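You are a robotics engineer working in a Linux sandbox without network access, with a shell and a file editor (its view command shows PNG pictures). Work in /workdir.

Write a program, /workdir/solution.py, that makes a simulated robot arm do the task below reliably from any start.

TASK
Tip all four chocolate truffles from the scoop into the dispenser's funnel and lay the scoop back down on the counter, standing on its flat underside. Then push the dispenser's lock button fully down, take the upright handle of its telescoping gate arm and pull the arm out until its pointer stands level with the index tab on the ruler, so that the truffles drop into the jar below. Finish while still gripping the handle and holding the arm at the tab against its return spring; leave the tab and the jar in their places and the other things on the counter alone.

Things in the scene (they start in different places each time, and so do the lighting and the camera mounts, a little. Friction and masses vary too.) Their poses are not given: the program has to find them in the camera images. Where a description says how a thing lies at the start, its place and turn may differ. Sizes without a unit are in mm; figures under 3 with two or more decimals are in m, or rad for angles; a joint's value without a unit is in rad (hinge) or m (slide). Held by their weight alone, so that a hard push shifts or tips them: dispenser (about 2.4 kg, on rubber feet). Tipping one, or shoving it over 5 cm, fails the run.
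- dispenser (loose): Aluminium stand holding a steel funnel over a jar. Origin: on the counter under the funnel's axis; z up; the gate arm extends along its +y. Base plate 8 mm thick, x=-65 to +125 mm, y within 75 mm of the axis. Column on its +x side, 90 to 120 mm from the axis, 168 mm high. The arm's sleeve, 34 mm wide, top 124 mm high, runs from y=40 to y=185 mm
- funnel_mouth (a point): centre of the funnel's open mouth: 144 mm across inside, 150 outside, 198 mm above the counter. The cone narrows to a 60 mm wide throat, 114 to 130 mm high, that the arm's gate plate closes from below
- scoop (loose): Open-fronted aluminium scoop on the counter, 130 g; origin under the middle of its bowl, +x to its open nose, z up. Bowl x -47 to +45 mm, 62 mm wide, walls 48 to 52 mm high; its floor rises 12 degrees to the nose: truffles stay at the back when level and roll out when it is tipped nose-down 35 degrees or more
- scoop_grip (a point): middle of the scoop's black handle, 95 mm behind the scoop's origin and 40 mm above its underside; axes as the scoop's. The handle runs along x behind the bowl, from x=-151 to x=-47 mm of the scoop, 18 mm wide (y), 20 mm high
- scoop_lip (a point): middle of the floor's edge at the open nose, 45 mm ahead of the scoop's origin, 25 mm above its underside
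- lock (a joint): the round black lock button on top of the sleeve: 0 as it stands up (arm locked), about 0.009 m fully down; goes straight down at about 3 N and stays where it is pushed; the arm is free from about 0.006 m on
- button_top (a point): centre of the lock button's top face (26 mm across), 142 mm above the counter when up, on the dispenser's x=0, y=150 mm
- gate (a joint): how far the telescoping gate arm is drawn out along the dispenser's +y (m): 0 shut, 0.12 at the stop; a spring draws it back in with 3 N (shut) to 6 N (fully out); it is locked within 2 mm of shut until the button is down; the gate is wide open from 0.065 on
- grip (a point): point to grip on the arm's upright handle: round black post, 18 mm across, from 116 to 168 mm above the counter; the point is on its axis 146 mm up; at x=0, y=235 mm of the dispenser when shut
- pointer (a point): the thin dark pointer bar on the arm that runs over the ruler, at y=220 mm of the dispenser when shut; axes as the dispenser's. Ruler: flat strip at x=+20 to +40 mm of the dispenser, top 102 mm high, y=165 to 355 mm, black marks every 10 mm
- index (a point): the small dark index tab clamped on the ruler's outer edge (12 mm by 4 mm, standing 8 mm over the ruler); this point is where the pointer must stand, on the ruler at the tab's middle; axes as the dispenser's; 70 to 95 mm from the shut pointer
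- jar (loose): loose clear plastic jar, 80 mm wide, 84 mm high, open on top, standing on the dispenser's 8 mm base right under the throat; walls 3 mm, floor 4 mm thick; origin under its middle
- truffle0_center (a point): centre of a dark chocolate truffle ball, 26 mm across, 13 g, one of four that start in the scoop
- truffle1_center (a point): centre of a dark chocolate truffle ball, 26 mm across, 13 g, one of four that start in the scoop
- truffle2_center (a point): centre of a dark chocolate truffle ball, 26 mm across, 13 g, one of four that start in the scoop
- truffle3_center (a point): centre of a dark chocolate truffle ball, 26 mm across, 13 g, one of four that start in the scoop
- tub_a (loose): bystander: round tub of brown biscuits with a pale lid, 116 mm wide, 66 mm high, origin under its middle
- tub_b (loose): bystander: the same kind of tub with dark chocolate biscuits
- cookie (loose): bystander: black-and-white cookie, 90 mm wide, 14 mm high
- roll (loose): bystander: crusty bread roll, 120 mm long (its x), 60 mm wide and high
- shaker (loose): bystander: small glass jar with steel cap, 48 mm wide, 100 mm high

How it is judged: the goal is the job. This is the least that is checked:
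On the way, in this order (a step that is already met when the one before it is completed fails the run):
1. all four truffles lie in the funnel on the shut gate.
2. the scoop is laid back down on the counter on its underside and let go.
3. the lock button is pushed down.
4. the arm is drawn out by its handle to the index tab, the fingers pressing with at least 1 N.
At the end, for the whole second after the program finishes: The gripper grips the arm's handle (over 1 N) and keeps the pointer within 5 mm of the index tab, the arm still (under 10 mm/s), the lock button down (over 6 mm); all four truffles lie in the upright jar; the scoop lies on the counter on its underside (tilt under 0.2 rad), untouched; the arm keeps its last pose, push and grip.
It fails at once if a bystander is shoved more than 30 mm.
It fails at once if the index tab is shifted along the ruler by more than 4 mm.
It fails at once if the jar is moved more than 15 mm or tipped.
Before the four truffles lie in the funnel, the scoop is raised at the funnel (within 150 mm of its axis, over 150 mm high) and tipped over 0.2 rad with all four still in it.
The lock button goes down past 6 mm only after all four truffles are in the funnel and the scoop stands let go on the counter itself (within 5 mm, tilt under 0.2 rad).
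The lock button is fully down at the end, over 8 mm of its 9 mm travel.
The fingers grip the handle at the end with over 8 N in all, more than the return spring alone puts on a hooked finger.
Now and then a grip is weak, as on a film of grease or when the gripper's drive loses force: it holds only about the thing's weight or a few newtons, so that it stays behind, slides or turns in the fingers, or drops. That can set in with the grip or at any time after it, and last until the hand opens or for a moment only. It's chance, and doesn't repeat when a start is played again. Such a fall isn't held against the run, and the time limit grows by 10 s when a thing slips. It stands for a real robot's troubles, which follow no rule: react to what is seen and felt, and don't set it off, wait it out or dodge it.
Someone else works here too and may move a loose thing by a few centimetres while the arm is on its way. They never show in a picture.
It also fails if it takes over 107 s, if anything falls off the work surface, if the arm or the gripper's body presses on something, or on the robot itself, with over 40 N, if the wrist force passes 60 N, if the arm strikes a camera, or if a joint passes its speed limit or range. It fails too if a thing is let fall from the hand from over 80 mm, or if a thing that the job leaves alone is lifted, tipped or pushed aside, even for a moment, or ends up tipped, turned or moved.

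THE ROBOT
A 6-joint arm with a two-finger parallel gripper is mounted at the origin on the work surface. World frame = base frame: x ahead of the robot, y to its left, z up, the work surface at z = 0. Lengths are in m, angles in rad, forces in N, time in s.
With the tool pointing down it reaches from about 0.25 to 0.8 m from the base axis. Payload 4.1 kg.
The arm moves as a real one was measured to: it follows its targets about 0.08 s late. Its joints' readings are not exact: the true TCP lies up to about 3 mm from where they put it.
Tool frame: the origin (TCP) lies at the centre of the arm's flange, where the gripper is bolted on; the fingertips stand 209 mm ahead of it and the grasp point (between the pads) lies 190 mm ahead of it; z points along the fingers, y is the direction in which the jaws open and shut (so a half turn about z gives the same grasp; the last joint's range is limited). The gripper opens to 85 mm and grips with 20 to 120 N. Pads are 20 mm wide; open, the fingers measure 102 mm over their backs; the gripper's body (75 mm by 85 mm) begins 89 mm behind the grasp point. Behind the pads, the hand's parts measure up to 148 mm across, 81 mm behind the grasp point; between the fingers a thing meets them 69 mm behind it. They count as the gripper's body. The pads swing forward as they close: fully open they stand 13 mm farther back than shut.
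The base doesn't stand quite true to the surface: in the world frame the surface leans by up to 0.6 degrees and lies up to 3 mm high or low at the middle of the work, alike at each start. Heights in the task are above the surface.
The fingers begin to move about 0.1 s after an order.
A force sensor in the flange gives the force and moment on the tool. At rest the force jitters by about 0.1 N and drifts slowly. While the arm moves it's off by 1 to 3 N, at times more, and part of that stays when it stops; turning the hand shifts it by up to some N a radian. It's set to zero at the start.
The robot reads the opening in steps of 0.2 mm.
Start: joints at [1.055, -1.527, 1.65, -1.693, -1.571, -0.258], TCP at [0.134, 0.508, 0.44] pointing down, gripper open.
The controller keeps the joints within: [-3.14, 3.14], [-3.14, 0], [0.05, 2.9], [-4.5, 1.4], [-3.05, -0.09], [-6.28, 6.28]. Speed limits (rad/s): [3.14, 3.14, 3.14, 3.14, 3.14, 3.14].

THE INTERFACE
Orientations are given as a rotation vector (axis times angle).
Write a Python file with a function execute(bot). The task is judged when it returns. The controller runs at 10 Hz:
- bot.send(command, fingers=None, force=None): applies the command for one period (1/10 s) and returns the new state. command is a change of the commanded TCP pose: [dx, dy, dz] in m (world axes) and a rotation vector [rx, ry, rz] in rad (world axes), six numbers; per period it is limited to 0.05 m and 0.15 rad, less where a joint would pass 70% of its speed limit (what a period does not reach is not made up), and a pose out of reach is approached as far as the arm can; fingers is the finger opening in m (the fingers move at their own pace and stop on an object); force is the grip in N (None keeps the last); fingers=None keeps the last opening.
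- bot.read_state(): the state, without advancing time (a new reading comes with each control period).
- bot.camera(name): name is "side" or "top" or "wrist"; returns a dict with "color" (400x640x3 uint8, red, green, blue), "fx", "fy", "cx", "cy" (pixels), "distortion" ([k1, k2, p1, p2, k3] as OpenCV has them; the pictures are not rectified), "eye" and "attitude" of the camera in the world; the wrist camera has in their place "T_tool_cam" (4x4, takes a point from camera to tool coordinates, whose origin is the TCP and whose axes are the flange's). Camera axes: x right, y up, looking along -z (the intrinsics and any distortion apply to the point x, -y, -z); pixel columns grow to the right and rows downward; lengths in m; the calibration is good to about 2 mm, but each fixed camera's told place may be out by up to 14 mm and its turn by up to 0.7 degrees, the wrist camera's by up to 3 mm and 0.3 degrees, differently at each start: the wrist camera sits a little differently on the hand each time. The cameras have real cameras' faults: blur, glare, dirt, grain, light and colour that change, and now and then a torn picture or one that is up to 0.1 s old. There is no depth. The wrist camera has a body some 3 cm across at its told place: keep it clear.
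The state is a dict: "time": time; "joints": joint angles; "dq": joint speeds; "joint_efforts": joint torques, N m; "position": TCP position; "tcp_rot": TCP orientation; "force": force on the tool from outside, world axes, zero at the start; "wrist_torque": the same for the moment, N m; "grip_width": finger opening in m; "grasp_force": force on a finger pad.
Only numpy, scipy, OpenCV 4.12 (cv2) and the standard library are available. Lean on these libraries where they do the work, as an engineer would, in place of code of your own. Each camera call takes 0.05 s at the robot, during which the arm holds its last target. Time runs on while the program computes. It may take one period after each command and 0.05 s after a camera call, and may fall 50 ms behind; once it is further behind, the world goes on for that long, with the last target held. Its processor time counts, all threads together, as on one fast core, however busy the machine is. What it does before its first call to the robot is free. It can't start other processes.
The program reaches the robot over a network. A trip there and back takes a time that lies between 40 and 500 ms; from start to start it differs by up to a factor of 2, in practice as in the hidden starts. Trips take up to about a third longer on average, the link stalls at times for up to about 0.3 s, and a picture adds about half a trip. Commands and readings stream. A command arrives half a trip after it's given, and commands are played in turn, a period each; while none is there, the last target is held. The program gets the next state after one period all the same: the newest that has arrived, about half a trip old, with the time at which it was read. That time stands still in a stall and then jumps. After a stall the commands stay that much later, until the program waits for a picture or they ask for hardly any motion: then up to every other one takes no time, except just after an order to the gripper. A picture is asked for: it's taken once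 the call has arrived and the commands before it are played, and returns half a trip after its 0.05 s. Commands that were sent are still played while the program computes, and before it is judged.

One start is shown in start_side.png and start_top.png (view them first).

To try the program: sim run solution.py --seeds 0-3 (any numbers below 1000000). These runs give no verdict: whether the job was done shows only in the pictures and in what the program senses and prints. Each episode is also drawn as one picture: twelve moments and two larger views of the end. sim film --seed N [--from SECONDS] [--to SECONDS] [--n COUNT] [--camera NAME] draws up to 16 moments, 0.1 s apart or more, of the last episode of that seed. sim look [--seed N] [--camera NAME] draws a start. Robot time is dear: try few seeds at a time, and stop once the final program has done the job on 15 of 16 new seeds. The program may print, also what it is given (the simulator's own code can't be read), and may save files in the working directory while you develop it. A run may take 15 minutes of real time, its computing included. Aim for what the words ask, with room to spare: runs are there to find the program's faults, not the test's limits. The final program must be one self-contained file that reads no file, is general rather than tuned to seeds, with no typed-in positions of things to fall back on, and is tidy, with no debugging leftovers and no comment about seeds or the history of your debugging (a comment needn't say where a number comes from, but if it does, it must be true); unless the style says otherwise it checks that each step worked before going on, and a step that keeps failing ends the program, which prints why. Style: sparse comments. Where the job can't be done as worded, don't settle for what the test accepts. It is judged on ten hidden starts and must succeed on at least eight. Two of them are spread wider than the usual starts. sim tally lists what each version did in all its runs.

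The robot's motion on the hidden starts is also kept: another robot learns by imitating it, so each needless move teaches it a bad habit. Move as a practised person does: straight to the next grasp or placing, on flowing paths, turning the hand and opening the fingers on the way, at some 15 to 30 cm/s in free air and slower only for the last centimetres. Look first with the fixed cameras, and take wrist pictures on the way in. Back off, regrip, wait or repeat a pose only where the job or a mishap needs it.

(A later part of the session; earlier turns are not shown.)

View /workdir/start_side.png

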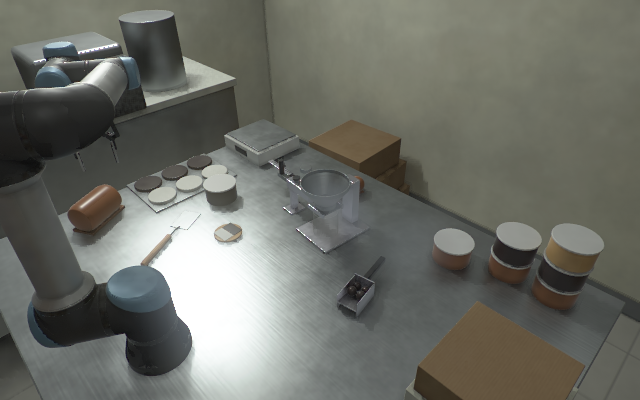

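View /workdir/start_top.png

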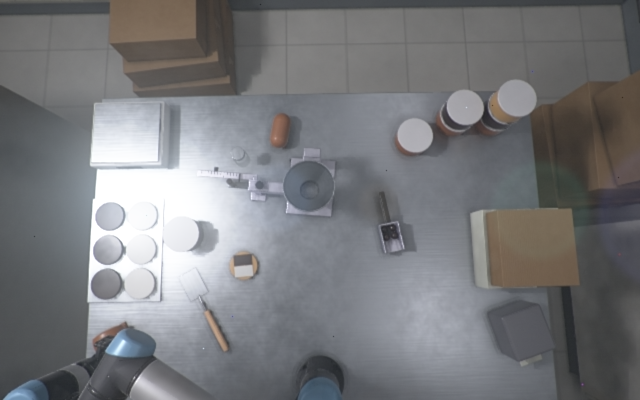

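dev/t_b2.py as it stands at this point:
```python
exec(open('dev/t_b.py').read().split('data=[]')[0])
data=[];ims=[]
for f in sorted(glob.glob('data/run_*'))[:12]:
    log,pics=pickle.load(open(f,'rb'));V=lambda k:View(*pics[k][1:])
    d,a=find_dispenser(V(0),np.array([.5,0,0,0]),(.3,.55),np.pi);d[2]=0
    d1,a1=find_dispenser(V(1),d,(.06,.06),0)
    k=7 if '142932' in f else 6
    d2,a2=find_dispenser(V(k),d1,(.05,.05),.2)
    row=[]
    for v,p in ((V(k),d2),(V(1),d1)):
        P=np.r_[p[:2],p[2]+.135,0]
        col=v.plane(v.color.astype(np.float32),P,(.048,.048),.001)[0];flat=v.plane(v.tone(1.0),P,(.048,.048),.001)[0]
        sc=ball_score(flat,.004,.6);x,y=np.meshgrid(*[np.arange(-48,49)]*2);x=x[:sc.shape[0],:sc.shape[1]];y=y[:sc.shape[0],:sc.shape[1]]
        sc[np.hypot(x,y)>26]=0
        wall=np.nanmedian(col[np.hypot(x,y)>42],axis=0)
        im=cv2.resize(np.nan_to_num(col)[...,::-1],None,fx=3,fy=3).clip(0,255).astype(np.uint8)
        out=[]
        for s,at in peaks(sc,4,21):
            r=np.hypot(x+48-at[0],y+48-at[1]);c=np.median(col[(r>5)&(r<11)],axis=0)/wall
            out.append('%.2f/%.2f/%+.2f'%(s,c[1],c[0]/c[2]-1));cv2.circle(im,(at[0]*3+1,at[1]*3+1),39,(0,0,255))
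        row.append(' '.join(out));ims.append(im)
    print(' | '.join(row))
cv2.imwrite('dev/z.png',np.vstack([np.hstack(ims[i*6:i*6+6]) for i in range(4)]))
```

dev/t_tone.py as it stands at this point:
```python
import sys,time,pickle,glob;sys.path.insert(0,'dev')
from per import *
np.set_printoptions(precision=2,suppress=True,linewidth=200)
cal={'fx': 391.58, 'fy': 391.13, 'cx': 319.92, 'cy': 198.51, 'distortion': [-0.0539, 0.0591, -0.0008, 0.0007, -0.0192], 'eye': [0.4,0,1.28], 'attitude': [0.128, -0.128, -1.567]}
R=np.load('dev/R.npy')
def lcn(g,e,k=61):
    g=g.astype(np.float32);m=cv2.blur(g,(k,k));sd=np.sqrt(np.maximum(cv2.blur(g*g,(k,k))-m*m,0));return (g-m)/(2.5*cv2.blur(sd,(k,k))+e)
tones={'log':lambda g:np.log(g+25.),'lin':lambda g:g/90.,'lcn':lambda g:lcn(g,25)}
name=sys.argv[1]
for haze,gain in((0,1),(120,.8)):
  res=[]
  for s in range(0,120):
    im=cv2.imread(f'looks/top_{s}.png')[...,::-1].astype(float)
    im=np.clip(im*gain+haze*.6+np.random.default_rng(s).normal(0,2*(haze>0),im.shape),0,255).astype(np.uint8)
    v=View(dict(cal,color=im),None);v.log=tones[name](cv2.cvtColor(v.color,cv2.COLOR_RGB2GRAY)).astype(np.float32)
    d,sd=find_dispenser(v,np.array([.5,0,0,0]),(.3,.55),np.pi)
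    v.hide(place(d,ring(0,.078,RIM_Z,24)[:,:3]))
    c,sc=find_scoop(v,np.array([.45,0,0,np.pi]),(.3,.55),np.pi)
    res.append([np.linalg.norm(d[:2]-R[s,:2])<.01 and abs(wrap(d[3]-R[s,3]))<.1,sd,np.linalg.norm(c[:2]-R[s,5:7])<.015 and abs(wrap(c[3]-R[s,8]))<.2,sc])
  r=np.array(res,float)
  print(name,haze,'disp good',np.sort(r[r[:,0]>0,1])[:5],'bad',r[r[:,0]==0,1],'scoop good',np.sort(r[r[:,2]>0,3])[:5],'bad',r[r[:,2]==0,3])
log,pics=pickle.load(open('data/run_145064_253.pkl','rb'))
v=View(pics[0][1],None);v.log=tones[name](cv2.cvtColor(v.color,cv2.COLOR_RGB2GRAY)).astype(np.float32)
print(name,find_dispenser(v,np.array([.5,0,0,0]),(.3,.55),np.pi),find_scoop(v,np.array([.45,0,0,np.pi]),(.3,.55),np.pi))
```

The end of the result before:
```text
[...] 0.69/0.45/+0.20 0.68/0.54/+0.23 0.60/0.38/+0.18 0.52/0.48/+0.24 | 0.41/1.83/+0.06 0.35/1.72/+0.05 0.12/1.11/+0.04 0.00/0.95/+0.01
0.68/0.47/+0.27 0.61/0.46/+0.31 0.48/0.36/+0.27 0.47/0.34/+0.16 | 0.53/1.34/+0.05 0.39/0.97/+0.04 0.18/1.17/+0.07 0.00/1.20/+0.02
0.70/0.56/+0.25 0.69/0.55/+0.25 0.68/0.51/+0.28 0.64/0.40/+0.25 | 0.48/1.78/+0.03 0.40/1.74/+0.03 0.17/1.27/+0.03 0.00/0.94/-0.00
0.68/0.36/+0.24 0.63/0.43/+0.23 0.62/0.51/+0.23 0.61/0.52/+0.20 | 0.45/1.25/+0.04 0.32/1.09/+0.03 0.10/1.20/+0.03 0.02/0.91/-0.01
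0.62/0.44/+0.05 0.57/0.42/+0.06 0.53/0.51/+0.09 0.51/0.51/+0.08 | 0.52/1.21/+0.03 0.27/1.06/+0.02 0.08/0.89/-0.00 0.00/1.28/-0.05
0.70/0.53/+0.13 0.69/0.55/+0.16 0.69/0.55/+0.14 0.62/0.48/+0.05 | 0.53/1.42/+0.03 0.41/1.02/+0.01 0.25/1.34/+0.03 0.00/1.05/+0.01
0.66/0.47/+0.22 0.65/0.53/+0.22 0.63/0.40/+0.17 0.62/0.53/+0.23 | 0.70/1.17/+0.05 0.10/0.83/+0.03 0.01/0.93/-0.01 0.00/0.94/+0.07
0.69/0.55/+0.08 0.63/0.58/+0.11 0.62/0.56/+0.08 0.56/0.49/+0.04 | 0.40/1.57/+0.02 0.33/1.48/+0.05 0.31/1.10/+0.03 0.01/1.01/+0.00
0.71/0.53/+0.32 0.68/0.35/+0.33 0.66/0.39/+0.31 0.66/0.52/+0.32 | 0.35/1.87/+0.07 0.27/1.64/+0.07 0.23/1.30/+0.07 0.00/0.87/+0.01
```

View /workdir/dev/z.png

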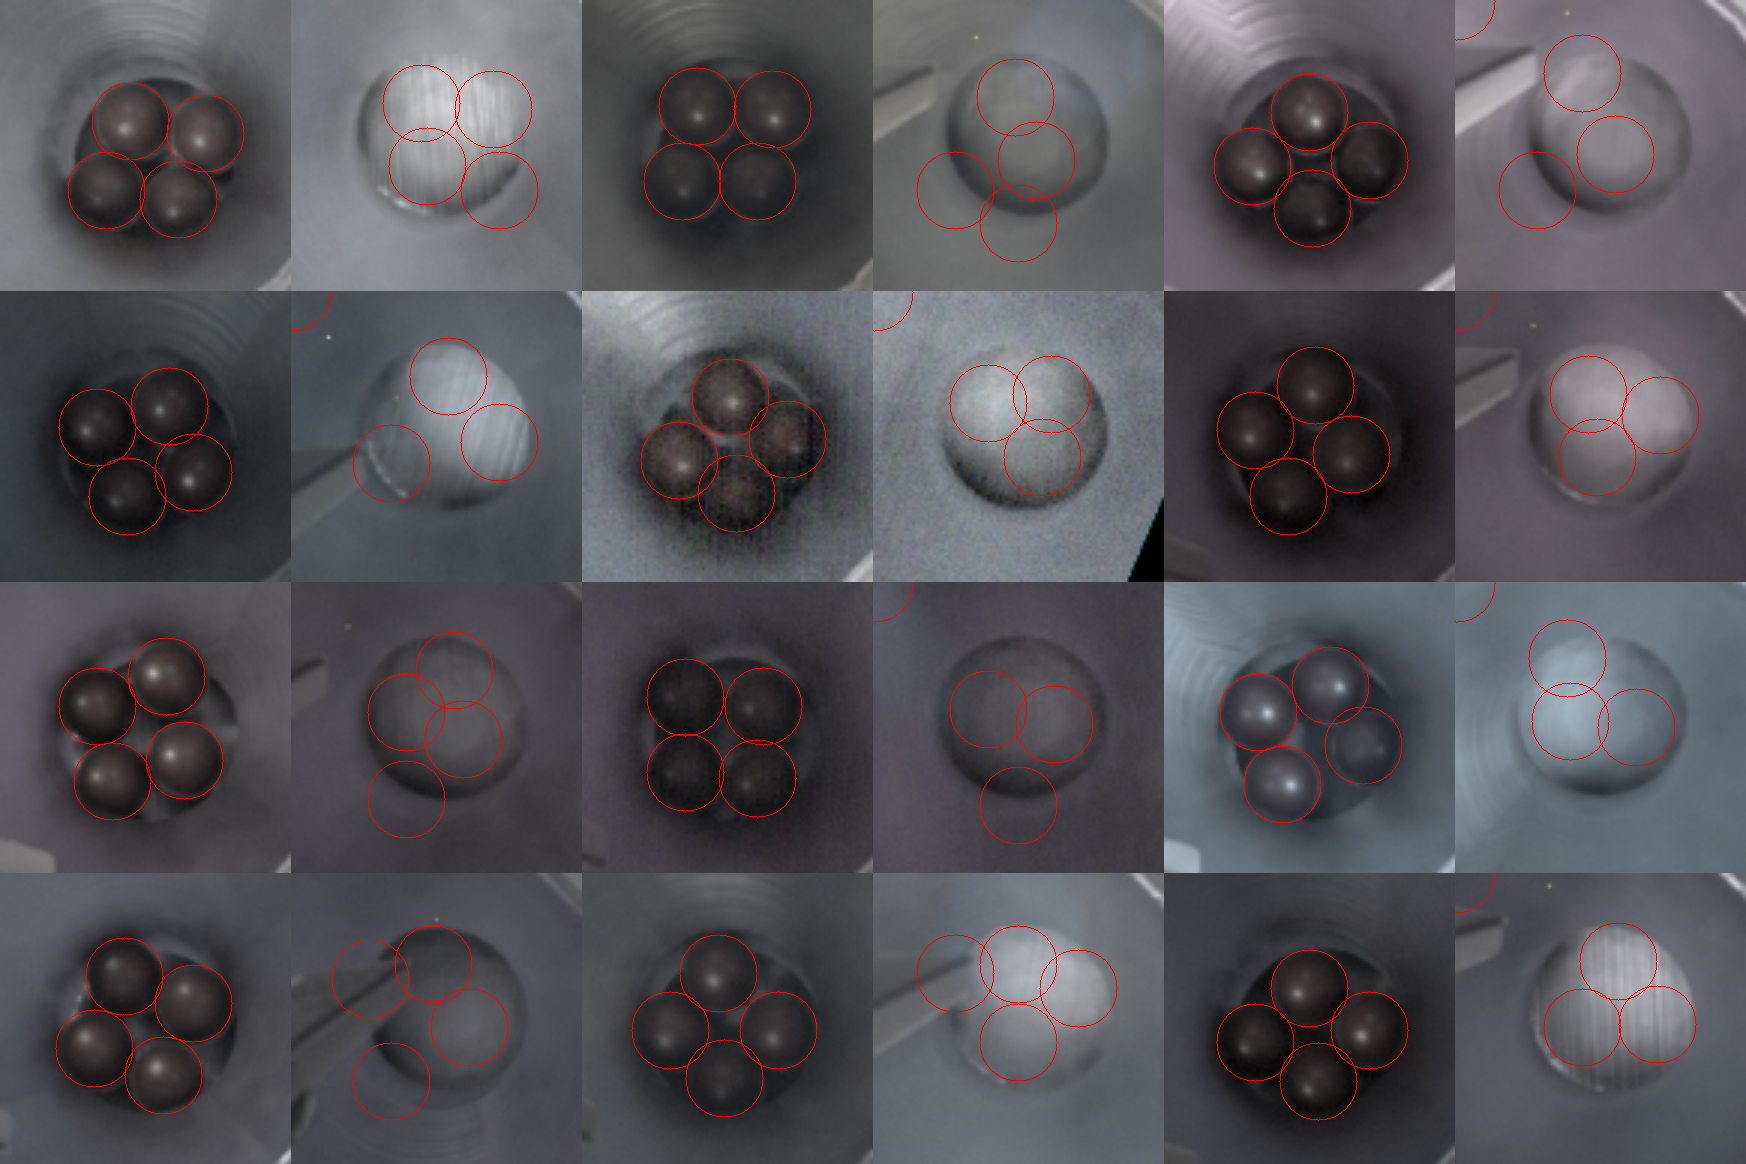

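```bash
cd /workdir; cat > solution.py <<'E'
"""Tip the truffles into the dispenser, unlock its gate arm and hold the arm at the index tab.

A thing's pose is (x, y, z, yaw). A hand pose is (x, y, z, yaw, pitch) of the grasp point, with the
fingers straight down at zero pitch and the wrist camera on the side that the yaw points to.
"""
import cv2
import numpy as np
from scipy.spatial.transform import Rotation as Rot

cv2.setNumThreads(1)

RIM_Z, RIM_R = 0.198, 0.075
BUTTON_Y, BUTTON_Z, BUTTON_TRAVEL = 0.150, 0.142, 0.009
POST_Y, POST_Z, POST_TOP = 0.235, 0.148, 0.168
POINTER_Y = 0.220
HANDLE_TOP = 0.050
SCOOP_GRIP = np.array([-0.072, 0, 0.043])  # close to the bowl, where its weight has little leverage
SCOOP_LIP = np.array([0.045, 0, 0.025])
TRUFFLES, TRUFFLE_R = 4, 0.013

GRASP_AHEAD, TIP_AHEAD = 0.190, 0.019
OPEN, SCOOP_FORCE, POST_FORCE, LIGHT_FORCE = 0.046, 60, 40, 20
PERIOD, ACCEL, FAST = 0.1, 0.7, 0.28
TRAVEL_Z = 0.26
WORKSPACE, WORKSPACE_HALF = np.array([0.5, 0, 0, 0]), (0.33, 0.55)


class Failure(Exception):
    pass


def wrap(angle):
    return (angle + np.pi) % (2 * np.pi) - np.pi


def spin(yaw):
    c, s = np.cos(yaw), np.sin(yaw)
    return np.array([[c, -s, 0], [s, c, 0], [0, 0, 1]])


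def place(pose, points):
    return np.asarray(points, float) @ spin(pose[3]).T + pose[:3]


def local(pose, points):
    return (np.asarray(points, float) - pose[:3]) @ spin(pose[3])


def distance(a, b):
    return np.linalg.norm(a[:2] - b[:2])


# ---------------------------------------------------------------- vision

# A row of an edge model: point, level normal towards the brighter side, depth of the face below the edge.
def line(a, b, z, normal, count, depth=0.0):
    return np.c_[np.linspace(a, b, count), np.tile([z, *normal, 0, depth], (count, 1))]


def ring(y, radius, z, count):
    angle = np.linspace(0, 2 * np.pi, count, endpoint=False)
    normal = np.c_[np.cos(angle), np.sin(angle), np.zeros(count)]
    return np.c_[normal * radius + [0, y, z], normal, np.zeros(count)]


GATE_ARM = np.vstack(
    [ring(BUTTON_Y, 0.013, BUTTON_Z, 24), ring(POST_Y, 0.009, POST_TOP, 16)]
    + [line((s * 0.017, 0.10), (s * 0.017, 0.18), 0.124, (-s, 0), 6) for s in (-1, 1)]
    + [line((0.03 + s * 0.01, 0.17), (0.03 + s * 0.01, 0.35), 0.102, (-s, 0), 10) for s in (-1, 1)]
    + [line((0.016, POINTER_Y + s * 0.002), (0.034, POINTER_Y + s * 0.002), 0.108, (0, s), 4) for s in (-1, 1)])
DISPENSER = np.vstack([ring(0, 0.072, RIM_Z, 60), GATE_ARM])
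SCOOP = np.vstack(
    [line((-0.145, s * 0.009), (-0.055, s * 0.009), HANDLE_TOP, (0, s), 16, 0.018) for s in (-1, 1)]
    + [line((-0.151, -0.006), (-0.151, 0.006), HANDLE_TOP, (-1, 0), 8, 0.018),
       line((-0.047, -0.006), (-0.047, 0.006), HANDLE_TOP, (1, 0), 6),
       line((-0.044, -0.024), (-0.044, 0.024), 0.052, (-1, 0), 12),
       line((0.045, -0.022), (0.045, 0.022), 0.025, (-1, 0), 6)]
    + [line((-0.040, s * 0.028), (0.025, s * 0.028), 0.050, (0, s), 12) for s in (-1, 1)]
    + [line((-0.040, s * 0.0315), (0.040, s * 0.0315), 0.050, (0, -s), 8) for s in (-1, 1)])

# The fingers in the wrist picture: the right one's outline in pixels when shut, from the column between them.
FINGER_OUTLINE = np.array([(-8, 210), (26, 210), (56, 275), (66, 305), (130, 305), (290, 400), (-20, 400)])
FINGER_COLUMN, FINGER_PIXELS_PER_M = 294, 1300


class View:
    """An undistorted picture with its camera's pose."""

    def __init__(self, shot, state):
        K = np.array([[shot["fx"], 0, shot["cx"]], [0, shot["fy"], shot["cy"]], [0, 0, 1]])
        gray = cv2.cvtColor(shot["color"], cv2.COLOR_RGB2GRAY)
        if np.any(shot["distortion"]):
            gray = cv2.undistort(gray, K, np.array(shot["distortion"], float))
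        self.gray, self.hidden = gray.astype(np.float32), np.zeros_like(gray)
        mean = cv2.blur(self.gray, (61, 61))
        spread = np.sqrt(abs(cv2.blur(self.gray ** 2, (61, 61)) - mean ** 2))
        self.detail = (self.gray - mean) / (2.5 * cv2.blur(spread, (61, 61)) + 25)
        if "T_tool_cam" in shot:
            tool, mount = Rot.from_rotvec(state["tcp_rot"]).as_matrix(), np.array(shot["T_tool_cam"])
            self.eye, turn = state["position"] + tool @ mount[:3, 3], tool @ mount[:3, :3]
            finger = FINGER_OUTLINE + [FINGER_PIXELS_PER_M * state["grip_width"], 0]
            for side in (-1, 1):
                cv2.fillPoly(self.hidden, [(finger * [side, 1] + [FINGER_COLUMN, 0]).astype(np.int32)], 1)
        else:
            self.eye, turn = np.array(shot["eye"]), Rot.from_rotvec(shot["attitude"]).as_matrix()
        self.matrix, self.focal = K @ (turn * [1, -1, -1]).T, shot["fx"]

    def project(self, points):
        h = (points - self.eye) @ self.matrix.T
        return (h[..., :2] / np.maximum(h[..., 2:], 0.01)).astype(np.float32)

    def pixel_size(self, point):
        return max(self.matrix[2] @ (point - self.eye), 0.05) / self.focal

    def hide_funnel(self, dispenser):
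        mouth = place(dispenser, ring(0, RIM_R + 0.003, RIM_Z, 24)[:, :3])
        if self.eye[2] > mouth[0, 2] + 0.04:
            cv2.fillConvexPoly(self.hidden, cv2.convexHull(self.project(mouth)).astype(np.int32), 1)
        return self

    def tone(self, blur):
        """Brightness with even local contrast, blurred by so many pixels; NaN where hidden."""
        image = cv2.GaussianBlur(self.detail, (0, 0), max(blur, 0.6))
        image[self.hidden > 0] = np.nan
        return image

    def sample(self, image, points):
        pixels = self.project(points).reshape(len(points), -1, 2)
        return cv2.remap(image, pixels, None, cv2.INTER_LINEAR, borderValue=np.nan).reshape(points.shape[:-1])

    def plane(self, image, centre, half, step):
        """The image laid onto a level plane, and the matrix from that grid's (column, row, 1) to the world."""
        grid = np.diag([step, step, 0.0])
        grid[:, 2] = centre - [half[0], half[1], 0]
        warp = self.matrix @ (grid - np.outer(self.eye, [0, 0, 1]))
        size = tuple(round(2 * h / step) + 1 for h in half)
        flags = cv2.INTER_LINEAR | cv2.WARP_INVERSE_MAP
        return cv2.warpPerspective(image, warp, size, flags=flags, borderValue=np.nan), grid


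def edge_steps(view, image, model, pose, offsets):
    """Brightness steps along each model edge's normal, between the given offsets."""
    points, normals = place(pose, model[:, :3]), model[:, 3:6] @ spin(pose[3]).T
    points[:, 2] -= model[:, 6] * (np.sum(normals * (view.eye - points), axis=1) > 0)
    tones = view.sample(image, points[:, None] + offsets[:, None] * normals[:, None])
    return np.diff(tones, axis=1), points, normals


def support(view, image, model, pose, width):
    """How well the model's visible edges agree with the picture, up to 1."""
    steps = edge_steps(view, image, model, pose, np.array([-width, width]))[0]
    return np.nansum(np.tanh(steps / 0.15)) / max(np.isfinite(steps).sum(), 0.4 * len(model))


def fit_edges(view, model, pose):
    """The pose refined by robust least squares on the edges next to the model's, and its support."""
    pose, height = np.array(pose, float), pose[2]
    pixel = view.pixel_size(place(pose, model[:, :3].mean(axis=0)))
    image, prior = view.tone(0.8), np.diag([1e-3, 1e-3, 0.3, 1e-5])
    for reach in np.maximum([0.009, 0.006, 0.004, 0.0025, 0.0025], 1.5 * pixel):
        offsets = np.linspace(-reach, reach, 2 * int(1.5 * reach / pixel + 1))
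        middles = (offsets[1:] + offsets[:-1]) / 2
        steps, points, normals = edge_steps(view, image, model, pose, offsets)
        seen = np.isfinite(steps).all(axis=1)
        steps = np.nan_to_num(steps) * np.exp(-0.7 * (middles / reach) ** 2)
        peak, at = steps.max(axis=1), middles[steps.argmax(axis=1)]
        crest = np.maximum(steps - 0.6 * peak[:, None], 0) * (abs(middles - at[:, None]) < 2 * pixel)
        gap = crest @ middles / (crest.sum(axis=1) + 1e-9)
        strength = seen * np.tanh(np.maximum(peak, 0) / 0.04)
        ray, lever = points - view.eye, np.cross(points - pose[:3], normals)[:, 2]
        J, change = np.c_[normals[:, :2], -np.sum(normals * ray, axis=1) / ray[:, 2], lever], np.zeros(4)
        for scale in (reach, reach / 2, reach / 3):
            weighted = J.T * strength / (1 + ((gap - J @ change) / scale) ** 2) ** 2
            change = np.linalg.solve(weighted @ J + prior, weighted @ gap + prior @ [0, 0, height - pose[2], 0])
        pose += change
    return pose, support(view, image, model, pose, max(0.0012, 0.6 * pixel))


def peaks(score, count, spacing):
    score = score.copy()
    for _ in range(count):
        _, value, _, at = cv2.minMaxLoc(score)
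        yield value, at
        cv2.circle(score, at, spacing, -1.0, -1)


def slopes(flat, floor=0.03):
    """Gradient directions, shorter where the gradient is weak."""
    gx, gy = (np.nan_to_num(cv2.Sobel(flat, -1, dx, 1 - dx, scale=1 / 8)) for dx in (1, 0))
    size = cv2.magnitude(gx, gy) + floor
    return gx / size, gy / size


def ring_score(gx, gy, radius, width, order=1):
    """Per pixel, how well a field points outward on a ring about it (order 2: a field of doubled angles)."""
    x, y = np.meshgrid(*[np.arange(-int(radius + 2 * width), int(radius + 2 * width) + 1, dtype=np.float32)] * 2)
    band, angle = np.exp(-((np.hypot(x, y) - radius) / width) ** 2), order * np.arctan2(y, x)
    band /= band.sum()
    return cv2.filter2D(gx, -1, band * np.cos(angle)) + cv2.filter2D(gy, -1, band * np.sin(angle))


def find_dispenser(view, near, half, turn):
    """The best pose within +-half (x, y) and +-turn of `near`, and its support."""
    step, mouth = 0.0025, place(near, [0, 0, RIM_Z])
    image = view.tone(0.5 * step / view.pixel_size(mouth))
    flat, grid = view.plane(image, mouth, np.add(half, RIM_R), step)
    found = []
    for _, at in peaks(ring_score(*slopes(flat), 0.0725 / step, 0.9), 2, 12):
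        x, y, _ = grid @ [*at, 1]
        poses = [np.array([x, y, near[2], near[3] + a]) for a in np.arange(-turn, turn + 0.01, 0.03)]
        found.append(fit_edges(view, DISPENSER, max(poses, key=lambda p: support(view, image, GATE_ARM, p, 0.003))))
    return max(found, key=lambda f: f[1])


def find_scoop(view, near, half, turn):
    """The best pose within +-half (x, y) and +-turn of `near`, and its support."""
    step, margin, pivot = 0.003, 36, np.array([-0.05, 0, HANDLE_TOP])
    middle = place(near, pivot)
    image = view.tone(0.6 * step / view.pixel_size(middle))
    flat, grid = view.plane(image, middle, np.add(half, margin * step), step)
    gx, gy = slopes(flat)
    rows, cols = np.array(flat.shape) - 2 * margin
    best, heading = np.full((rows, cols), -np.inf, np.float32), np.zeros((rows, cols))
    for yaw in near[3] + np.arange(-turn, turn + 0.01, 0.08):
        c, s = float(np.cos(yaw)), float(np.sin(yaw))
        along, across, score = c * gx + s * gy, c * gy - s * gx, np.zeros_like(best)
        cells = np.rint((SCOOP[::2, :3] - pivot) @ spin(yaw).T / step).astype(int) + margin
        for (u, v, _), (nx, ny) in zip(cells, SCOOP[::2, 3:5]):
            (cv2.add if nx + ny > 0 else cv2.subtract)(score, (along if nx else across)[v:v + rows, u:u + cols], score)
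        heading[score > best] = yaw
        best = np.maximum(best, score)
    found = []
    for _, (u, v) in peaks(best, 3, 4):
        origin = place(np.r_[grid @ [u + margin, v + margin, 1], heading[v, u]], -pivot)
        found.append(fit_edges(view, SCOOP, np.r_[origin, heading[v, u]]))
    return max(found, key=lambda f: f[1])


def find_truffles(view, centre, radius):
    """Centres of dark, dome-shaded balls within `radius` of a point, in a wrist picture."""
    step, half = 0.001, [radius + 0.024] * 2
    flat, grid = view.plane(view.tone(1.0), centre, half, step)
    gray = view.plane(view.gray, centre, half, step)[0]
    gx, gy = slopes(flat, 0.004)
    score = 0.4 * ring_score(gx * gx - gy * gy, 2 * gx * gy, 12.6, 1.2, 2) - 0.6 * ring_score(gx, gy, 7, 3)
    rows, cols = np.indices(score.shape)
    out = np.hypot(cols - cols.mean(), rows - rows.mean()) * step - radius
    score[out > 0] = 0
    surround = np.nanmedian(gray[out > 0.016])
    return [grid @ [u, v, 1] for value, (u, v) in peaks(score, 8, 21)
            if value > 0.33 and np.median(gray[np.hypot(cols - u, rows - v) < 11]) < 0.82 * surround]


def new_spots(before, after):
    """Places on the counter where a truffle-sized dark spot shows in the second picture only."""
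    step, scores = 0.0025, []
    for view in (before, after):
        flat, grid = view.plane(view.tone(0.6), place(WORKSPACE, [0, 0, TRUFFLE_R]), WORKSPACE_HALF, step)
        scores.append(ring_score(*slopes(flat, 0.05), TRUFFLE_R / step, 0.9))
    fresh = np.where(scores[1] - cv2.dilate(scores[0], np.ones((5, 5))) > 0.2, scores[1], 0)
    return [grid @ [*at, 1] for value, at in peaks(fresh, 10, 8) if value > 0.45]


def handle_swing(view, hand, lean):
    """By how much the held scoop has swung nose-down in the fingers; infinite if its handle is not seen."""
    swings = np.arange(-0.2, 1.0, 0.04)
    swing, shift, along, side, out = np.meshgrid(swings, np.linspace(-0.004, 0.004, 17), np.linspace(0.03, 0.073, 8),
                                                 (-1, 1), (-0.0006, 0.0006), indexing="ij")
    top, c, s = HANDLE_TOP - SCOOP_GRIP[2], np.cos(swing), np.sin(swing)
    points = np.stack([along * c - top * s, shift + side * (0.009 + out), along * s + top * c], axis=-1)
    frame = Rot.from_euler("ZY", [hand[3], hand[4] - lean]).as_matrix()
    tones = view.sample(view.tone(0.8), points @ frame.T + hand[:3])
    score = np.nan_to_num(np.tanh(np.diff(tones) / 0.3)).mean(axis=(2, 3, 4)).max(axis=1)
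    return swings[score.argmax()] if score.max() > 0.2 else np.inf


def dark_bar(view, dispenser, across, height, width, span):
    """The dispenser's y, within `span`, of a dark bar that lies across the ruler; None if there is none."""
    step = 0.0002
    ys = np.arange(span[0] - width - 0.003, span[1] + width + 0.003, step)
    x, y = np.meshgrid(np.linspace(*across, 8), ys)
    tones = view.sample(view.tone(0.6), place(dispenser, np.dstack([x, y, np.full_like(x, height)]))).mean(axis=1)
    n, flank = round(width / step / 2), 15
    bar, beside = (np.convolve(tones, np.ones(k) / k, "same") for k in (2 * n + 1, flank))
    left, right = (np.nan_to_num(np.roll(beside, s * (n + flank // 2 + 1)) - bar) for s in (1, -1))
    contrast = (np.minimum(left, right) / 2 + (left + right) / 4) * (ys >= span[0]) * (ys <= span[1])
    return ys[contrast.argmax()] if contrast.max() > 0.08 else None


def darkened_area(before, after, point, radius):
    """Area, seen square on, that has turned dark about a point between two pictures of a fixed camera."""
    pixel = after.pixel_size(point)
    size, centre = (int(2 * radius / pixel),) * 2, tuple(map(float, after.project(point)))
    old, new = (cv2.blur(cv2.getRectSubPix(view.gray, size, centre), (3, 3)) for view in (before, after))
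    ratio = (new + 10) / (old + 10)
    return np.sum(ratio < 0.85 * np.median(ratio)) * pixel ** 2


# ---------------------------------------------------------------- motion

def attitude(hand):
    return Rot.from_euler("ZYX", [hand[3], hand[4], np.pi])


def flange(hand):
    yaw, pitch = hand[..., 3], hand[..., 4]
    back = np.stack([np.cos(yaw) * np.sin(pitch), np.sin(yaw) * np.sin(pitch), np.cos(pitch)], axis=-1)
    return hand[..., :3] + GRASP_AHEAD * back


def raised(hand, rise):
    return hand + [0, 0, rise, 0, 0]


def at_height(hand, z):
    return raised(hand, z - hand[2])


def path_length(a, b):
    moves = [b[..., :3] - a[..., :3], flange(b) - flange(a), 0.24 * (b[..., 3:5] - a[..., 3:5])]
    return np.max([np.linalg.norm(move, axis=-1) for move in moves], axis=0) + 1e-9


def trajectory(corners, speeds):
    """From rest to rest through the corners with rounded bends: per period, the hand pose and its leg's number."""
    corners = np.c_[corners, np.arange(len(corners))]
    legs = path_length(corners[:-1], corners[1:])
    cuts = np.r_[0, np.minimum(0.08, np.minimum(legs[:-1], legs[1:]) / 2), 0]
    path, limit, u = [corners[:1]], [[0.0]], np.linspace(0, 1, 21)[1:, None]
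    for i, (a, b) in enumerate(zip(corners, corners[1:])):
        start, end = a + (b - a) * cuts[i] / legs[i], b + (a - b) * cuts[i + 1] / legs[i]
        path.append(start + (end - start) * u)
        limit.append(np.full(len(u), speeds[i]))
        if i + 1 < len(legs):
            onward = b + (corners[i + 2] - b) * cuts[i + 1] / legs[i + 1]
            path.append((1 - u) ** 2 * end + 2 * u * (1 - u) * b + u ** 2 * onward)
            bend = np.linalg.norm((end + onward - 2 * b)[:3]) + 1e-12
            cornering = max(cuts[i + 1] * np.sqrt(1.5 * ACCEL / bend), 0.01)
            limit.append(np.minimum(np.linspace(speeds[i], speeds[i + 1], len(u)), cornering))
    path, speed = np.vstack(path), np.concatenate(limit)
    steps, speed[-1] = path_length(path[:-1], path[1:]), 0
    for i in range(len(steps)):
        speed[i + 1] = min(speed[i + 1], np.sqrt(speed[i] ** 2 + 2 * ACCEL * steps[i]))
    for i in reversed(range(len(steps))):
        speed[i] = min(speed[i], np.sqrt(speed[i + 1] ** 2 + 2 * ACCEL * steps[i]))
    times = np.r_[0, np.cumsum(2 * steps / (speed[:-1] + speed[1:]))]
    ticks = np.linspace(0, times[-1], int(times[-1] / PERIOD) + 2)[1:]
    rows = np.stack([np.interp(ticks, times, column) for column in path.T], axis=1)
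    return [(row[:5], min(int(row[5]), len(legs) - 1)) for row in rows]


def box_points(x, y, behind):
    return np.array([(a, b, -c) for a in np.linspace(-x, x, 3) for b in np.linspace(-y, y, 5) for c in behind])


# The half-open hand about the grasp point, in tool axes: fingers, their links, the body and the camera.
HAND = np.vstack([box_points(0.012, 0.034, (-0.019, 0.02)), box_points(0.016, 0.056, (0.05,)),
                  box_points(0.016, 0.070, (0.07, 0.09)), box_points(0.0375, 0.0425, np.arange(0.089, 0.22, 0.012)),
                  box_points(0.017, 0.017, (0.152, 0.17, 0.19)) + [0.072, 0.009, 0]])


def clearance(hand, dispenser):
    """Distance from the hand to the dispenser's funnel, jar, column and gate arm."""
    p = local(dispenser, attitude(hand).apply(HAND) + hand[:3])
    radius, z = np.hypot(p[:, 0], p[:, 1]), p[:, 2]
    foot, flare = np.array([0.040, 0.130]), np.array([RIM_R - 0.040, RIM_Z - 0.130])
    wall = foot + np.clip((np.c_[radius, z] - foot) @ flare / (flare @ flare), 0, 1)[:, None] * flare
    cone = np.hypot(np.maximum(radius - wall[:, 0], 0), z - wall[:, 1]) * ((radius > wall[:, 0]) | (z > RIM_Z))
    boxes = [((0.09, 0, 0.084), (0.03, 0.026, 0.084)), ((0, 0, 0.065), (0.04, 0.04, 0.065)),
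             ((0.015, 0.20, 0.084), (0.04, 0.16, 0.084))]
    return min(cone.min(), *(np.linalg.norm(np.maximum(abs(p - c) - h, 0), axis=1).min() for c, h in boxes))


class Arm:
    def __init__(self, bot):
        self.bot, self.state = bot, bot.read_state()
        self.tcp, self.turn = np.array(self.state["position"]), Rot.from_rotvec(self.state["tcp_rot"])
        self.hand = np.r_[self.grasp_point(), self.turn.as_euler("ZYX")[:2]]

    def grasp_point(self):
        return self.state["position"] + Rot.from_rotvec(self.state["tcp_rot"]).apply([0, 0, GRASP_AHEAD])

    def jaw_moment(self):
        return Rot.from_rotvec(self.state["tcp_rot"]).apply([0, 1, 0]) @ self.state["wrist_torque"]

    def step(self, hand, fingers=None, force=None):
        tcp, turn = flange(hand), attitude(hand)
        command = np.r_[tcp - self.tcp, (turn * self.turn.inv()).as_rotvec()]
        self.state = self.bot.send(command, fingers=fingers, force=force)
        self.hand, self.tcp, self.turn = np.array(hand), tcp, turn

    def glide(self, legs, fingers=None, fingers_from=0, stop=None):
        """Flow through (pose, speed) legs; returns the legs that are left if `stop` cuts the move short."""
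        for hand, leg in trajectory([self.hand] + [pose for pose, _ in legs], [speed for _, speed in legs]):
            self.step(hand, fingers if leg >= fingers_from else None)
            fingers = None if leg >= fingers_from else fingers
            if stop and stop():
                return legs[leg:]
        return []

    def pressing(self, limit):
        """A test for whether the upward force on the hand has grown by `limit` since now."""
        rest = self.state["force"][2]
        return lambda: self.state["force"][2] - rest > limit

    def hold(self, periods):
        for _ in range(periods):
            self.step(self.hand)

    def look(self, camera="wrist", settle=0):
        self.hold(settle)
        shot = self.bot.camera(camera)
        self.state = self.bot.read_state()
        return View(shot, self.state)

    def wait_for_grip(self, force):
        """Whether the closing fingers come to press on something."""
        for _ in range(10):
            if self.state["grip_width"] < 0.008 or self.state["grasp_force"] > 0.7 * force:
                break
            self.hold(1)
        return self.gripping(force)

    def gripping(self, force):
        return self.state["grip_width"] > 0.008 and self.state["grasp_force"] > 0.5 * force

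    def release(self, opening=OPEN):
        self.step(self.hand, opening)
        for _ in range(8):
            if self.state["grip_width"] > opening - 0.012 and self.state["grasp_force"] < 1:
                break
            self.hold(1)


# ---------------------------------------------------------------- the job

class Job:
    def __init__(self, bot):
        self.arm = Arm(bot)
        self.home = self.arm.hand

    def run(self):
        self.survey()
        self.sight_funnel()
        self.fill_funnel()
        self.press_button()
        self.draw_gate()

    def survey(self):
        self.first_view = view = self.arm.look("top")
        for spare in ("top", "side", None):
            self.dispenser, seen = find_dispenser(view, WORKSPACE, WORKSPACE_HALF, np.pi)
            self.scoop, also_seen = find_scoop(view.hide_funnel(self.dispenser), WORKSPACE, WORKSPACE_HALF, np.pi)
            if seen > 0.42 and also_seen > 0.38:
                self.dispenser[2] = self.scoop[2] = 0
                return
            if spare is None:
                raise Failure("the fixed cameras do not show the dispenser and the scoop")
            view = self.arm.look(spare)

    def sight_funnel(self):
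        """Correct the fixed camera's estimates with a wrist picture on the way to the scoop."""
        grasp = self.scoop_grasp()
        over = np.r_[self.dispenser[:2] + 0.08 * self.away(grasp), 0.29, grasp[3] / 2, 0]
        over[:3] -= spin(over[3]) @ [0.03, 0, 0]
        self.arm.glide([(over, FAST)], OPEN)
        pose, _ = self.see_dispenser(0.06, 0)
        self.top_error = self.dispenser[:3] - pose[:3]
        self.dispenser[:3] -= self.top_error
        self.scoop[:3] -= self.top_error

    def see_dispenser(self, half, turn):
        for _ in range(3):
            view = self.arm.look(settle=1)
            pose, seen = find_dispenser(view, self.dispenser, (half, half), turn)
            if seen > 0.4:
                return pose, view
        raise Failure("the wrist camera does not show the dispenser")

    def away(self, point):
        return (point[:2] - self.dispenser[:2]) / distance(point, self.dispenser)

    def kept_clear(self, hand, margin):
        hand = np.array(hand)
        while clearance(hand, self.dispenser) < margin:
            hand[:2] += 0.004 * self.away(hand)
        return hand

    def way_up(self, grasp):
        return [self.kept_clear(raised(grasp, rise), gap) for rise, gap in ((0.04, 0.012), (0.075, 0.02), (0.11, 0.025))]

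    def skirt(self, hand):
        """Where a path at travelling height may bend down to the hand pose without cutting into the funnel."""
        corner = at_height(hand, TRAVEL_Z)
        corner[:2] -= 0.6 * max(distance(hand, self.dispenser) - 0.21, 0) * self.away(hand)
        return corner

    def travel(self, goal, fingers=None, exits=()):
        """Go to a hand pose, by way of travelling height unless it is close by."""
        corners = list(exits)
        last = corners[-1] if corners else self.arm.hand
        if distance(last, goal) > 0.05:
            corners += [self.skirt(end) for end in (last, goal) if end[2] < TRAVEL_Z - 0.02]
        self.arm.glide([(pose, FAST) for pose in corners + [goal]], fingers)

    def scoop_grasp(self):
        """The hand on the scoop's handle, leaning along it only as far as the funnel asks."""
        point, yaw = place(self.scoop, SCOOP_GRIP), wrap(self.scoop[3] - np.pi)
        options = [np.r_[point, yaw, lean] for lean in (0, -0.1, 0.1, -0.2, 0.2, -0.3, 0.3, -0.4, 0.4)]
        return max(options, key=lambda hand: min(clearance(hand, self.dispenser), 0.02))

    def fill_funnel(self):
        for _ in range(4):
            if not self.take_scoop():
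                continue
            outcome = self.pour()
            print("pour:", outcome)
            if outcome == "stayed behind":
                continue
            count = self.count_truffles()
            if count >= TRUFFLES:
                break
            found = self.gather_truffles(TRUFFLES - count)
            if outcome == "poured" and count == TRUFFLES - 1 and not found:
                print("three truffles seen in the funnel and none elsewhere; taking the fourth to lie under them")
                self.count_truffles()
                break
        else:
            raise Failure("could not get all four truffles into the funnel")
        if not self.scoop_stands:
            self.relocate_scoop(self.top_view_from_home())
            self.count_truffles()

    def see_scoop(self, exits=()):
        for _ in range(3):
            self.travel(self.way_up(self.scoop_grasp())[-1], OPEN, exits)
            view = self.arm.look(settle=1).hide_funnel(self.dispenser)
            pose, seen = find_scoop(view, self.scoop, (0.06, 0.06), 0.48)
            if seen > 0.52:
                self.scoop = pose
                return
            exits = ()
            self.relocate_scoop(self.top_view_from_home())
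        raise Failure("the wrist camera does not show the scoop")

    def take_scoop(self):
        arm = self.arm
        self.see_scoop()
        self.grasp = grasp = self.scoop_grasp()
        low, middle, _ = self.way_up(grasp)
        legs = [(middle, FAST), (low, 0.2), (raised(grasp, 0.02), 0.12), (grasp, 0.08)]
        if arm.glide(legs, stop=arm.pressing(10)):
            return False

        # The fingers' closing time is used to check that neither the scoop nor the dispenser has been moved.
        arm.step(grasp, 0.0, SCOOP_FORCE)
        self.unloaded = arm.jaw_moment()
        wrist, top = arm.look(), arm.look("top")
        pose, seen = find_scoop(wrist, self.scoop, (0.045, 0.045), 0.16)
        moved = seen > 0.52 and abs(local(pose, grasp[:3])[0] - SCOOP_GRIP[0]) > 0.007
        pose, seen = find_dispenser(top, self.dispenser + np.r_[self.top_error, 0], (0.06, 0.06), 0.15)
        if seen > 0.5 and distance(pose[:3] - self.top_error, self.dispenser) > 0.01:
            self.dispenser[:2] = (pose[:3] - self.top_error)[:2]
        if arm.wait_for_grip(SCOOP_FORCE) and arm.state["grip_width"] < 0.022 and not moved:
            return True
        arm.release()
        return False

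    def pouring_poses(self):
        """Hand poses from level beside the funnel to tipped with the lip just inside its mouth."""
        grasp = self.grasp
        bearing = np.arctan2(*self.away(grasp)[::-1])
        wanted = grasp[3] + wrap(bearing - grasp[3]) / 2
        for yaw in wanted + np.array(sorted(np.arange(-3.0, 3.01, 0.1), key=abs)):
            poses = []
            for tilt, short, height in ((0, 0.04, 0.042), (0.25, 0, 0.022), (0.42, -0.01, 0.006),
                                        (0.6, -0.012, -0.007), (0.73, -0.012, -0.012)):
                lip = place(np.r_[self.dispenser[:3], yaw], [short, 0, RIM_Z + height])
                grip = Rot.from_euler("ZY", [yaw + np.pi, tilt]).apply(SCOOP_GRIP - SCOOP_LIP)
                poses.append(np.r_[lip + grip, yaw, grasp[4] - tilt])
            reach = np.linalg.norm(flange(np.array(poses))[:, :2], axis=1)
            if reach.min() > 0.33 and reach.max() < 0.77:
                return poses
        raise Failure("the funnel is out of reach")

    def scoop_is_firm(self, settle):
        arm = self.arm
        for periods in (settle, 0):
            swing = handle_swing(arm.look(settle=periods), arm.hand, self.grasp[4])
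            print("swing", swing)
            if abs(swing) < 0.14:
                return arm.gripping(SCOOP_FORCE)
        return False

    def pour(self):
        """Carry the scoop to the funnel, tip it and lay it down again; returns how that went."""
        arm, grasp = self.arm, self.grasp
        way, (level, *tipping) = self.way_up(grasp), self.pouring_poses()
        crest = np.r_[way[-1][:2], level[2] + 0.012, (grasp[3] + level[3]) / 2, grasp[4]]
        crest[:2] -= 0.5 * max(distance(crest, self.dispenser) - 0.25, 0) * self.away(crest)
        weightless = [False]

        def weak():
            return not arm.gripping(SCOOP_FORCE)

        def left_behind():
            if 0.003 < arm.grasp_point()[2] - grasp[2] < 0.03:
                weightless.append(arm.jaw_moment() - self.unloaded < 0.04)
            return weak() or all(weightless[-2:])

        legs = [(raised(grasp, 0.02), 0.06), *zip(way, (0.16, FAST, FAST)), (crest, FAST), (level, FAST),
                *zip(tipping, (0.22, 0.16, 0.14, 0.14))]
        legs = arm.glide(legs, stop=left_behind)
        if legs and not weak() and self.scoop_is_firm(1):
            legs = arm.glide(legs, stop=weak)
        if legs or not self.scoop_is_firm(1):
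            return self.ease_down()

        back = [raised(tipping[1], 0.012), level, crest, raised(way[-1], 0.03)]
        if arm.glide([(pose, FAST) for pose in back], stop=weak) or not self.scoop_is_firm(0):
            return self.ease_down()
        arm.glide([(way[1], FAST), (way[0], 0.2), (raised(grasp, 0.015), 0.12), (raised(grasp, 0.0015), 0.05)],
                  stop=arm.pressing(10))
        arm.step(arm.hand, OPEN)
        pose, seen = fit_edges(arm.look(), SCOOP, self.scoop)
        self.scoop_stands = seen > 0.4 and abs(pose[2] - self.scoop[2]) < 0.005
        print("stands", seen, pose - self.scoop)
        arm.release()
        return "poured"

    def ease_down(self):
        """After a slip: stand the scoop on its nose and draw it back and down until it lies flat."""
        arm, grasp = self.arm, self.grasp
        rise, self.scoop_stands = arm.hand[2] - grasp[2], False
        legs = [(grasp, 0.04)]
        if rise > 0.055:
            arc = [self.kept_clear(np.r_[place(grasp, [-ahead, 0, up]), grasp[3:]], 0.012)
                   for ahead, up in ((0.08, 0.15), (0.07, 0.085), (0.03, 0.05))]
            beside = distance(arm.hand, grasp) < 0.05
            clear = [at_height(pose, RIM_Z + 0.17) for pose in (arm.hand, arc[0])] * (not beside)
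            arm.glide([(pose, 0.15) for pose in clear + arc[:1]])
            arm.step(arm.hand, None, LIGHT_FORCE)
            legs = [(pose, 0.04) for pose in arc[1:]] + legs
        arm.hold(2)
        if arm.state["grip_width"] > 0.008:
            arm.glide(legs, stop=arm.pressing(5))
        arm.release()
        arm.hold(3)
        return "slipped" if rise > 0.055 else "stayed behind"

    def exits(self):
        hand = self.arm.hand
        return [raised(hand, 0.02), *self.way_up(hand)] if hand[2] < 0.12 else []

    def count_truffles(self):
        """Go to where the funnel and the button are both in view; updates the dispenser's pose."""
        over = np.r_[place(self.dispenser, [-0.005, 0.085, 0.28]), wrap(self.dispenser[3]), 0]
        self.travel(over, exits=self.exits())
        for _ in range(3):
            self.dispenser, view = self.see_dispenser(0.05, 0.21)
            count = len(find_truffles(view, place(self.dispenser, [0, 0, 0.135]), 0.026))
            print("count", count)
            if count >= TRUFFLES:
                break
        return count

    def top_view_from_home(self):
        self.travel(self.home, exits=self.exits())
        view = self.arm.look("top")
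        view.eye = view.eye - self.top_error
        return view.hide_funnel(self.dispenser)

    def relocate_scoop(self, view):
        pose, seen = find_scoop(view, WORKSPACE + [0, 0, self.dispenser[2], 0], WORKSPACE_HALF, np.pi)
        if seen < 0.36:
            raise Failure("the scoop is not standing on the counter")
        self.scoop, self.scoop_stands = pose, True

    def gather_truffles(self, missing):
        """Put truffles that lie on the counter back into the scoop; returns how many."""
        view = self.top_view_from_home()
        self.relocate_scoop(view)
        self.first_view.eye = view.eye
        spots = [p for p in new_spots(self.first_view, view) if 0.24 < np.hypot(*p[:2]) < 0.8
                 and np.any(abs(local(self.scoop, p)[:2]) > [0.045, 0.031])]
        print("spots", np.round(spots, 3))
        if spots:
            self.see_scoop()
        found = 0
        for spot in spots:
            if found < missing and self.pick_truffle(spot):
                drop = np.r_[place(self.scoop, [0.015, 0, 0.058]), wrap(self.scoop[3] - np.pi), 0]
                way = self.way_up(drop)
                self.travel(way[1], exits=self.exits())
                self.arm.glide([(way[0], 0.15), (drop, 0.08)], stop=self.arm.pressing(8))
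                found += self.arm.gripping(LIGHT_FORCE)
                self.arm.release(0.033)
        return found

    def pick_truffle(self, spot):
        arm = self.arm
        spot = np.r_[spot[:2], self.scoop[2] + TRUFFLE_R]
        outward = np.arctan2(spot[1], spot[0])
        for _ in range(2):
            self.travel(self.kept_clear(np.r_[spot[:2], 0.12, outward, 0], 0.02), 0.04, self.exits())
            balls = find_truffles(arm.look(settle=1), spot, 0.07)
            balls = [b for b in balls if np.any(abs(local(self.scoop, b)[:2]) > [0.045, 0.031])]
            if not balls:
                return False
            spot, *others = sorted(balls, key=lambda ball: distance(ball, spot))
            obstacles = [(p, TRUFFLE_R) for p in others] + [(p, 0.002) for p in place(self.scoop, SCOOP[:, :3])]

            def room(hand):
                pads = place(hand, [[0, 0.025, 0], [0, -0.025, 0]])
                gaps = [distance(pad, p) - r - 0.009 for pad in pads for p, r in obstacles]
                return min(*gaps, clearance(hand, self.dispenser), 0.015) - 0.002 * abs(hand[3] - outward)

            grasp = max((np.r_[spot + [0, 0, 0.012], outward + a, 0] for a in np.linspace(-1.5, 1.5, 11)), key=room)
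            if clearance(grasp, self.dispenser) < 0.004:
                raise Failure("a truffle has rolled under the dispenser")
            low = self.way_up(grasp)[0]
            arm.glide([(low, 0.2), (raised(grasp, 0.02), 0.08), (grasp, 0.04)], stop=arm.pressing(8))
            arm.step(arm.hand, 0.0, LIGHT_FORCE)
            if arm.wait_for_grip(LIGHT_FORCE):
                return True
        return False

    def press_button(self):
        arm = self.arm
        top = np.r_[place(self.dispenser, [0, BUTTON_Y, BUTTON_Z + TIP_AHEAD]), wrap(self.dispenser[3]), 0]
        bottom, at_stop = raised(top, -BUTTON_TRAVEL), arm.pressing(7)
        arm.glide([(raised(top, 0.06), FAST), (raised(top, 0.01), 0.18), (raised(bottom, 0.002), 0.05),
                   (raised(bottom, -0.003), 0.02)], 0.0, stop=at_stop)
        for _ in range(8):
            arm.hold(2)
            if at_stop() and arm.hand[2] < bottom[2] + 0.004:
                print("pressed", arm.hand[2] - bottom[2])
                return
            arm.step(raised(arm.hand, -0.0012))
        raise Failure("the lock button did not reach its stop")

    def take_post(self):
        """Grip the gate arm's handle with one finger behind it; returns a side picture of the empty jar."""
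        arm = self.arm
        for _ in range(3):
            grip = np.r_[place(self.dispenser, [0, POST_Y + 0.001, POST_Z]), wrap(self.dispenser[3]), 0]
            above = raised(grip, 0.058)
            legs = [(raised(arm.hand, 0.008), 0.1), (at_height(arm.hand, above[2]), 0.2), (above, FAST), (grip, 0.13)]
            bumped = arm.pressing(12)
            if not arm.glide(legs, OPEN, 1, bumped):
                arm.step(raised(grip, 0.0007), 0.0, POST_FORCE)
                side = arm.look("side")
                if arm.wait_for_grip(POST_FORCE):
                    return side
                arm.release()
            arm.glide([(at_height(arm.hand, above[2]), 0.15)])
            self.count_truffles()
        raise Failure("could not grip the gate arm's handle")

    def gap_to_tab(self, drawn):
        """How far the pointer, expected `drawn` from shut, still is from the index tab."""
        for _ in range(3):
            view, pointer = self.arm.look(), POINTER_Y + drawn
            pointer = dark_bar(view, self.dispenser, (0.021, 0.033), 0.108, 0.004, (pointer - 0.012, pointer + 0.012))
            tab = dark_bar(view, self.dispenser, (0.044, 0.050), 0.101, 0.012, (POINTER_Y + 0.06, POINTER_Y + 0.105))
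            print("ruler", pointer, tab)
            if pointer and tab:
                return tab - pointer
        raise Failure("the pointer and the index tab are not in view")

    def draw_gate(self):
        arm = self.arm
        empty_jar = self.take_post()
        shut, drawn, rest = arm.hand, 0.0, arm.state["force"]

        def locked():
            return spin(shut[3])[:, 1] @ (rest - arm.state["force"]) > 14

        for _ in range(6):
            if not arm.gripping(POST_FORCE):
                print("the grip on the handle is weak: gripping again")
                arm.release(0.036)
                arm.step(arm.hand, 0.0, POST_FORCE)
                arm.wait_for_grip(POST_FORCE)
                continue
            gap = self.gap_to_tab(drawn)
            if abs(gap) < 0.002:
                area = darkened_area(empty_jar, arm.look("side"), place(self.dispenser, [0, 0, 0.025]), 0.07)
                print("area", area / (np.pi * TRUFFLE_R ** 2))
                if area > np.pi * TRUFFLE_R ** 2 and arm.gripping(POST_FORCE):
                    print("Done: the truffles are in the jar and the pointer is %.1f mm from the tab." % abs(gap * 1e3))
                    return
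            else:
                start, drawn = drawn, drawn + gap
                stops = [(start + np.clip(gap, -0.004, 0.004) * 0.9, 0.03), (drawn, 0.12)]
                if arm.glide([(np.r_[place(shut, [0, y, 0]), shut[3:]], v) for y, v in stops], stop=locked):
                    raise Failure("the gate arm does not come out")
            arm.hold(1)
        raise Failure("could not confirm the pointer at the tab with the truffles in the jar")


def execute(bot):
    try:
        Job(bot).run()
    except Failure as reason:
        print("Stopped:", reason)
E
cat > dev/t_off.py <<'E'
import sys,time,pickle,glob;sys.path.insert(0,'.')
from solution import *
np.set_printoptions(precision=3,suppress=True,linewidth=200)
def hand(s):
    R=Rot.from_rotvec(s['tcp_rot']);return np.r_[s['position']+R.apply([0,0,.19]),R.as_euler('ZYX')[:2]]
for f in sorted(glob.glob('data/run_*'))[:12]:
    log,pics=pickle.load(open(f,'rb'));V=lambda k:View(*pics[k][1:]);o='142932' in f
    d,a=find_dispenser(V(0),WORKSPACE,WORKSPACE_HALF,np.pi);d[2]=0
    d1,a1=find_dispenser(V(1),d,(.06,.06),0)
    d2,a2=find_dispenser(V(6+o),d1,(.05,.05),.2)
    g=hand(pics[3][2]);t=time.process_time()
    sw=[handle_swing(V(k),hand(pics[k][2]),g[4]) for k in (3,4+o)];t=time.process_time()-t
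    n=[len(find_truffles(V(k),place(p,[0,0,.135]),.026)) for k,p in ((6+o,d2),(1,d1))]
    t0=pics[3][2]['time'];J=lambda s:Rot.from_rotvec(s['tcp_rot']).apply([0,1,0])@s['wrist_torque']
    u=[J(s) for c,fi,fo,s in log if fi==0.0][0]
    dm=[J(s)-u for c,fi,fo,s in log if t0<s['time']<t0+2 and .003<hand(s)[2]-g[2]<.03]
    out=[]
    if pics[-1][0]=='side':
        for k,dr in((7+2*o,0),(8+2*o,.08)):
            out+=[dark_bar(V(k),d2,(.021,.033),.108,.004,(.208+dr,.232+dr)),dark_bar(V(k),d2,(.044,.05),.101,.012,(.28,.325))]
    print(np.array(sw),n,'%.3f'%t,np.array(dm),np.round(np.array(out,float)*1000,1))
log,pics=pickle.load(open('data/run_145064_253.pkl','rb'))
print(new_spots(View(*pics[0][1:]),View(*pics[5][1:])))
E
python3 dev/t_off.py
```

```text
[-0.16 -0.16] [4, 0] 0.018 [0.108 0.102 0.108 0.121 0.109 0.092] [220.4 302.8 301.8 303.6]
[-0.2  -0.08] [4, 0] 0.017 [0.072 0.066 0.074] [218.8 296.8 294.2 297.4]
[-0.16 -0.16] [4, 0] 0.012 [0.109 0.093] [219.8 307.6 305.8 308.2]
[-0.2  -0.16] [4, 0] 0.016 [0.101 0.104] [221.8 303.  302.6 303.6]
[-0.2  -0.04] [4, 0] 0.012 [-0.141 -0.144 -0.181] [219.6 290.4 288.4 291. ]
[-0.2  -0.08] [4, 0] 0.017 [0.109 0.119] []
[-0.2  -0.08] [4, 0] 0.012 [0.101 0.099 0.105] []
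[-0.2  -0.04] [4, 0] 0.015 [0.12  0.154] []
[-0.16 -0.16] [4, 0] 0.012 [0.102 0.107 0.096] []
[-0.16 -0.12] [4, 0] 0.016 [0.093 0.093 0.074] []
[-0.2  -0.04] [4, 0] 0.014 [0.097 0.107 0.089] []
[-0.2  -0.08] [4, 0] 0.016 [0.112 0.108] []
[array([ 0.607, -0.503,  0.013]), array([ 0.453, -0.243,  0.013]), array([ 0.583, -0.338,  0.013]), array([ 0.76 , -0.513,  0.013]), array([ 0.34 , -0.19 ,  0.013]), array([ 0.57 , -0.018,  0.013]), array([ 0.568, -0.068,  0.013]), array([ 0.382, -0.233,  0.013]), array([ 0.387, -0.343,  0.013]), array([ 0.287, -0.273,  0.013])]
```

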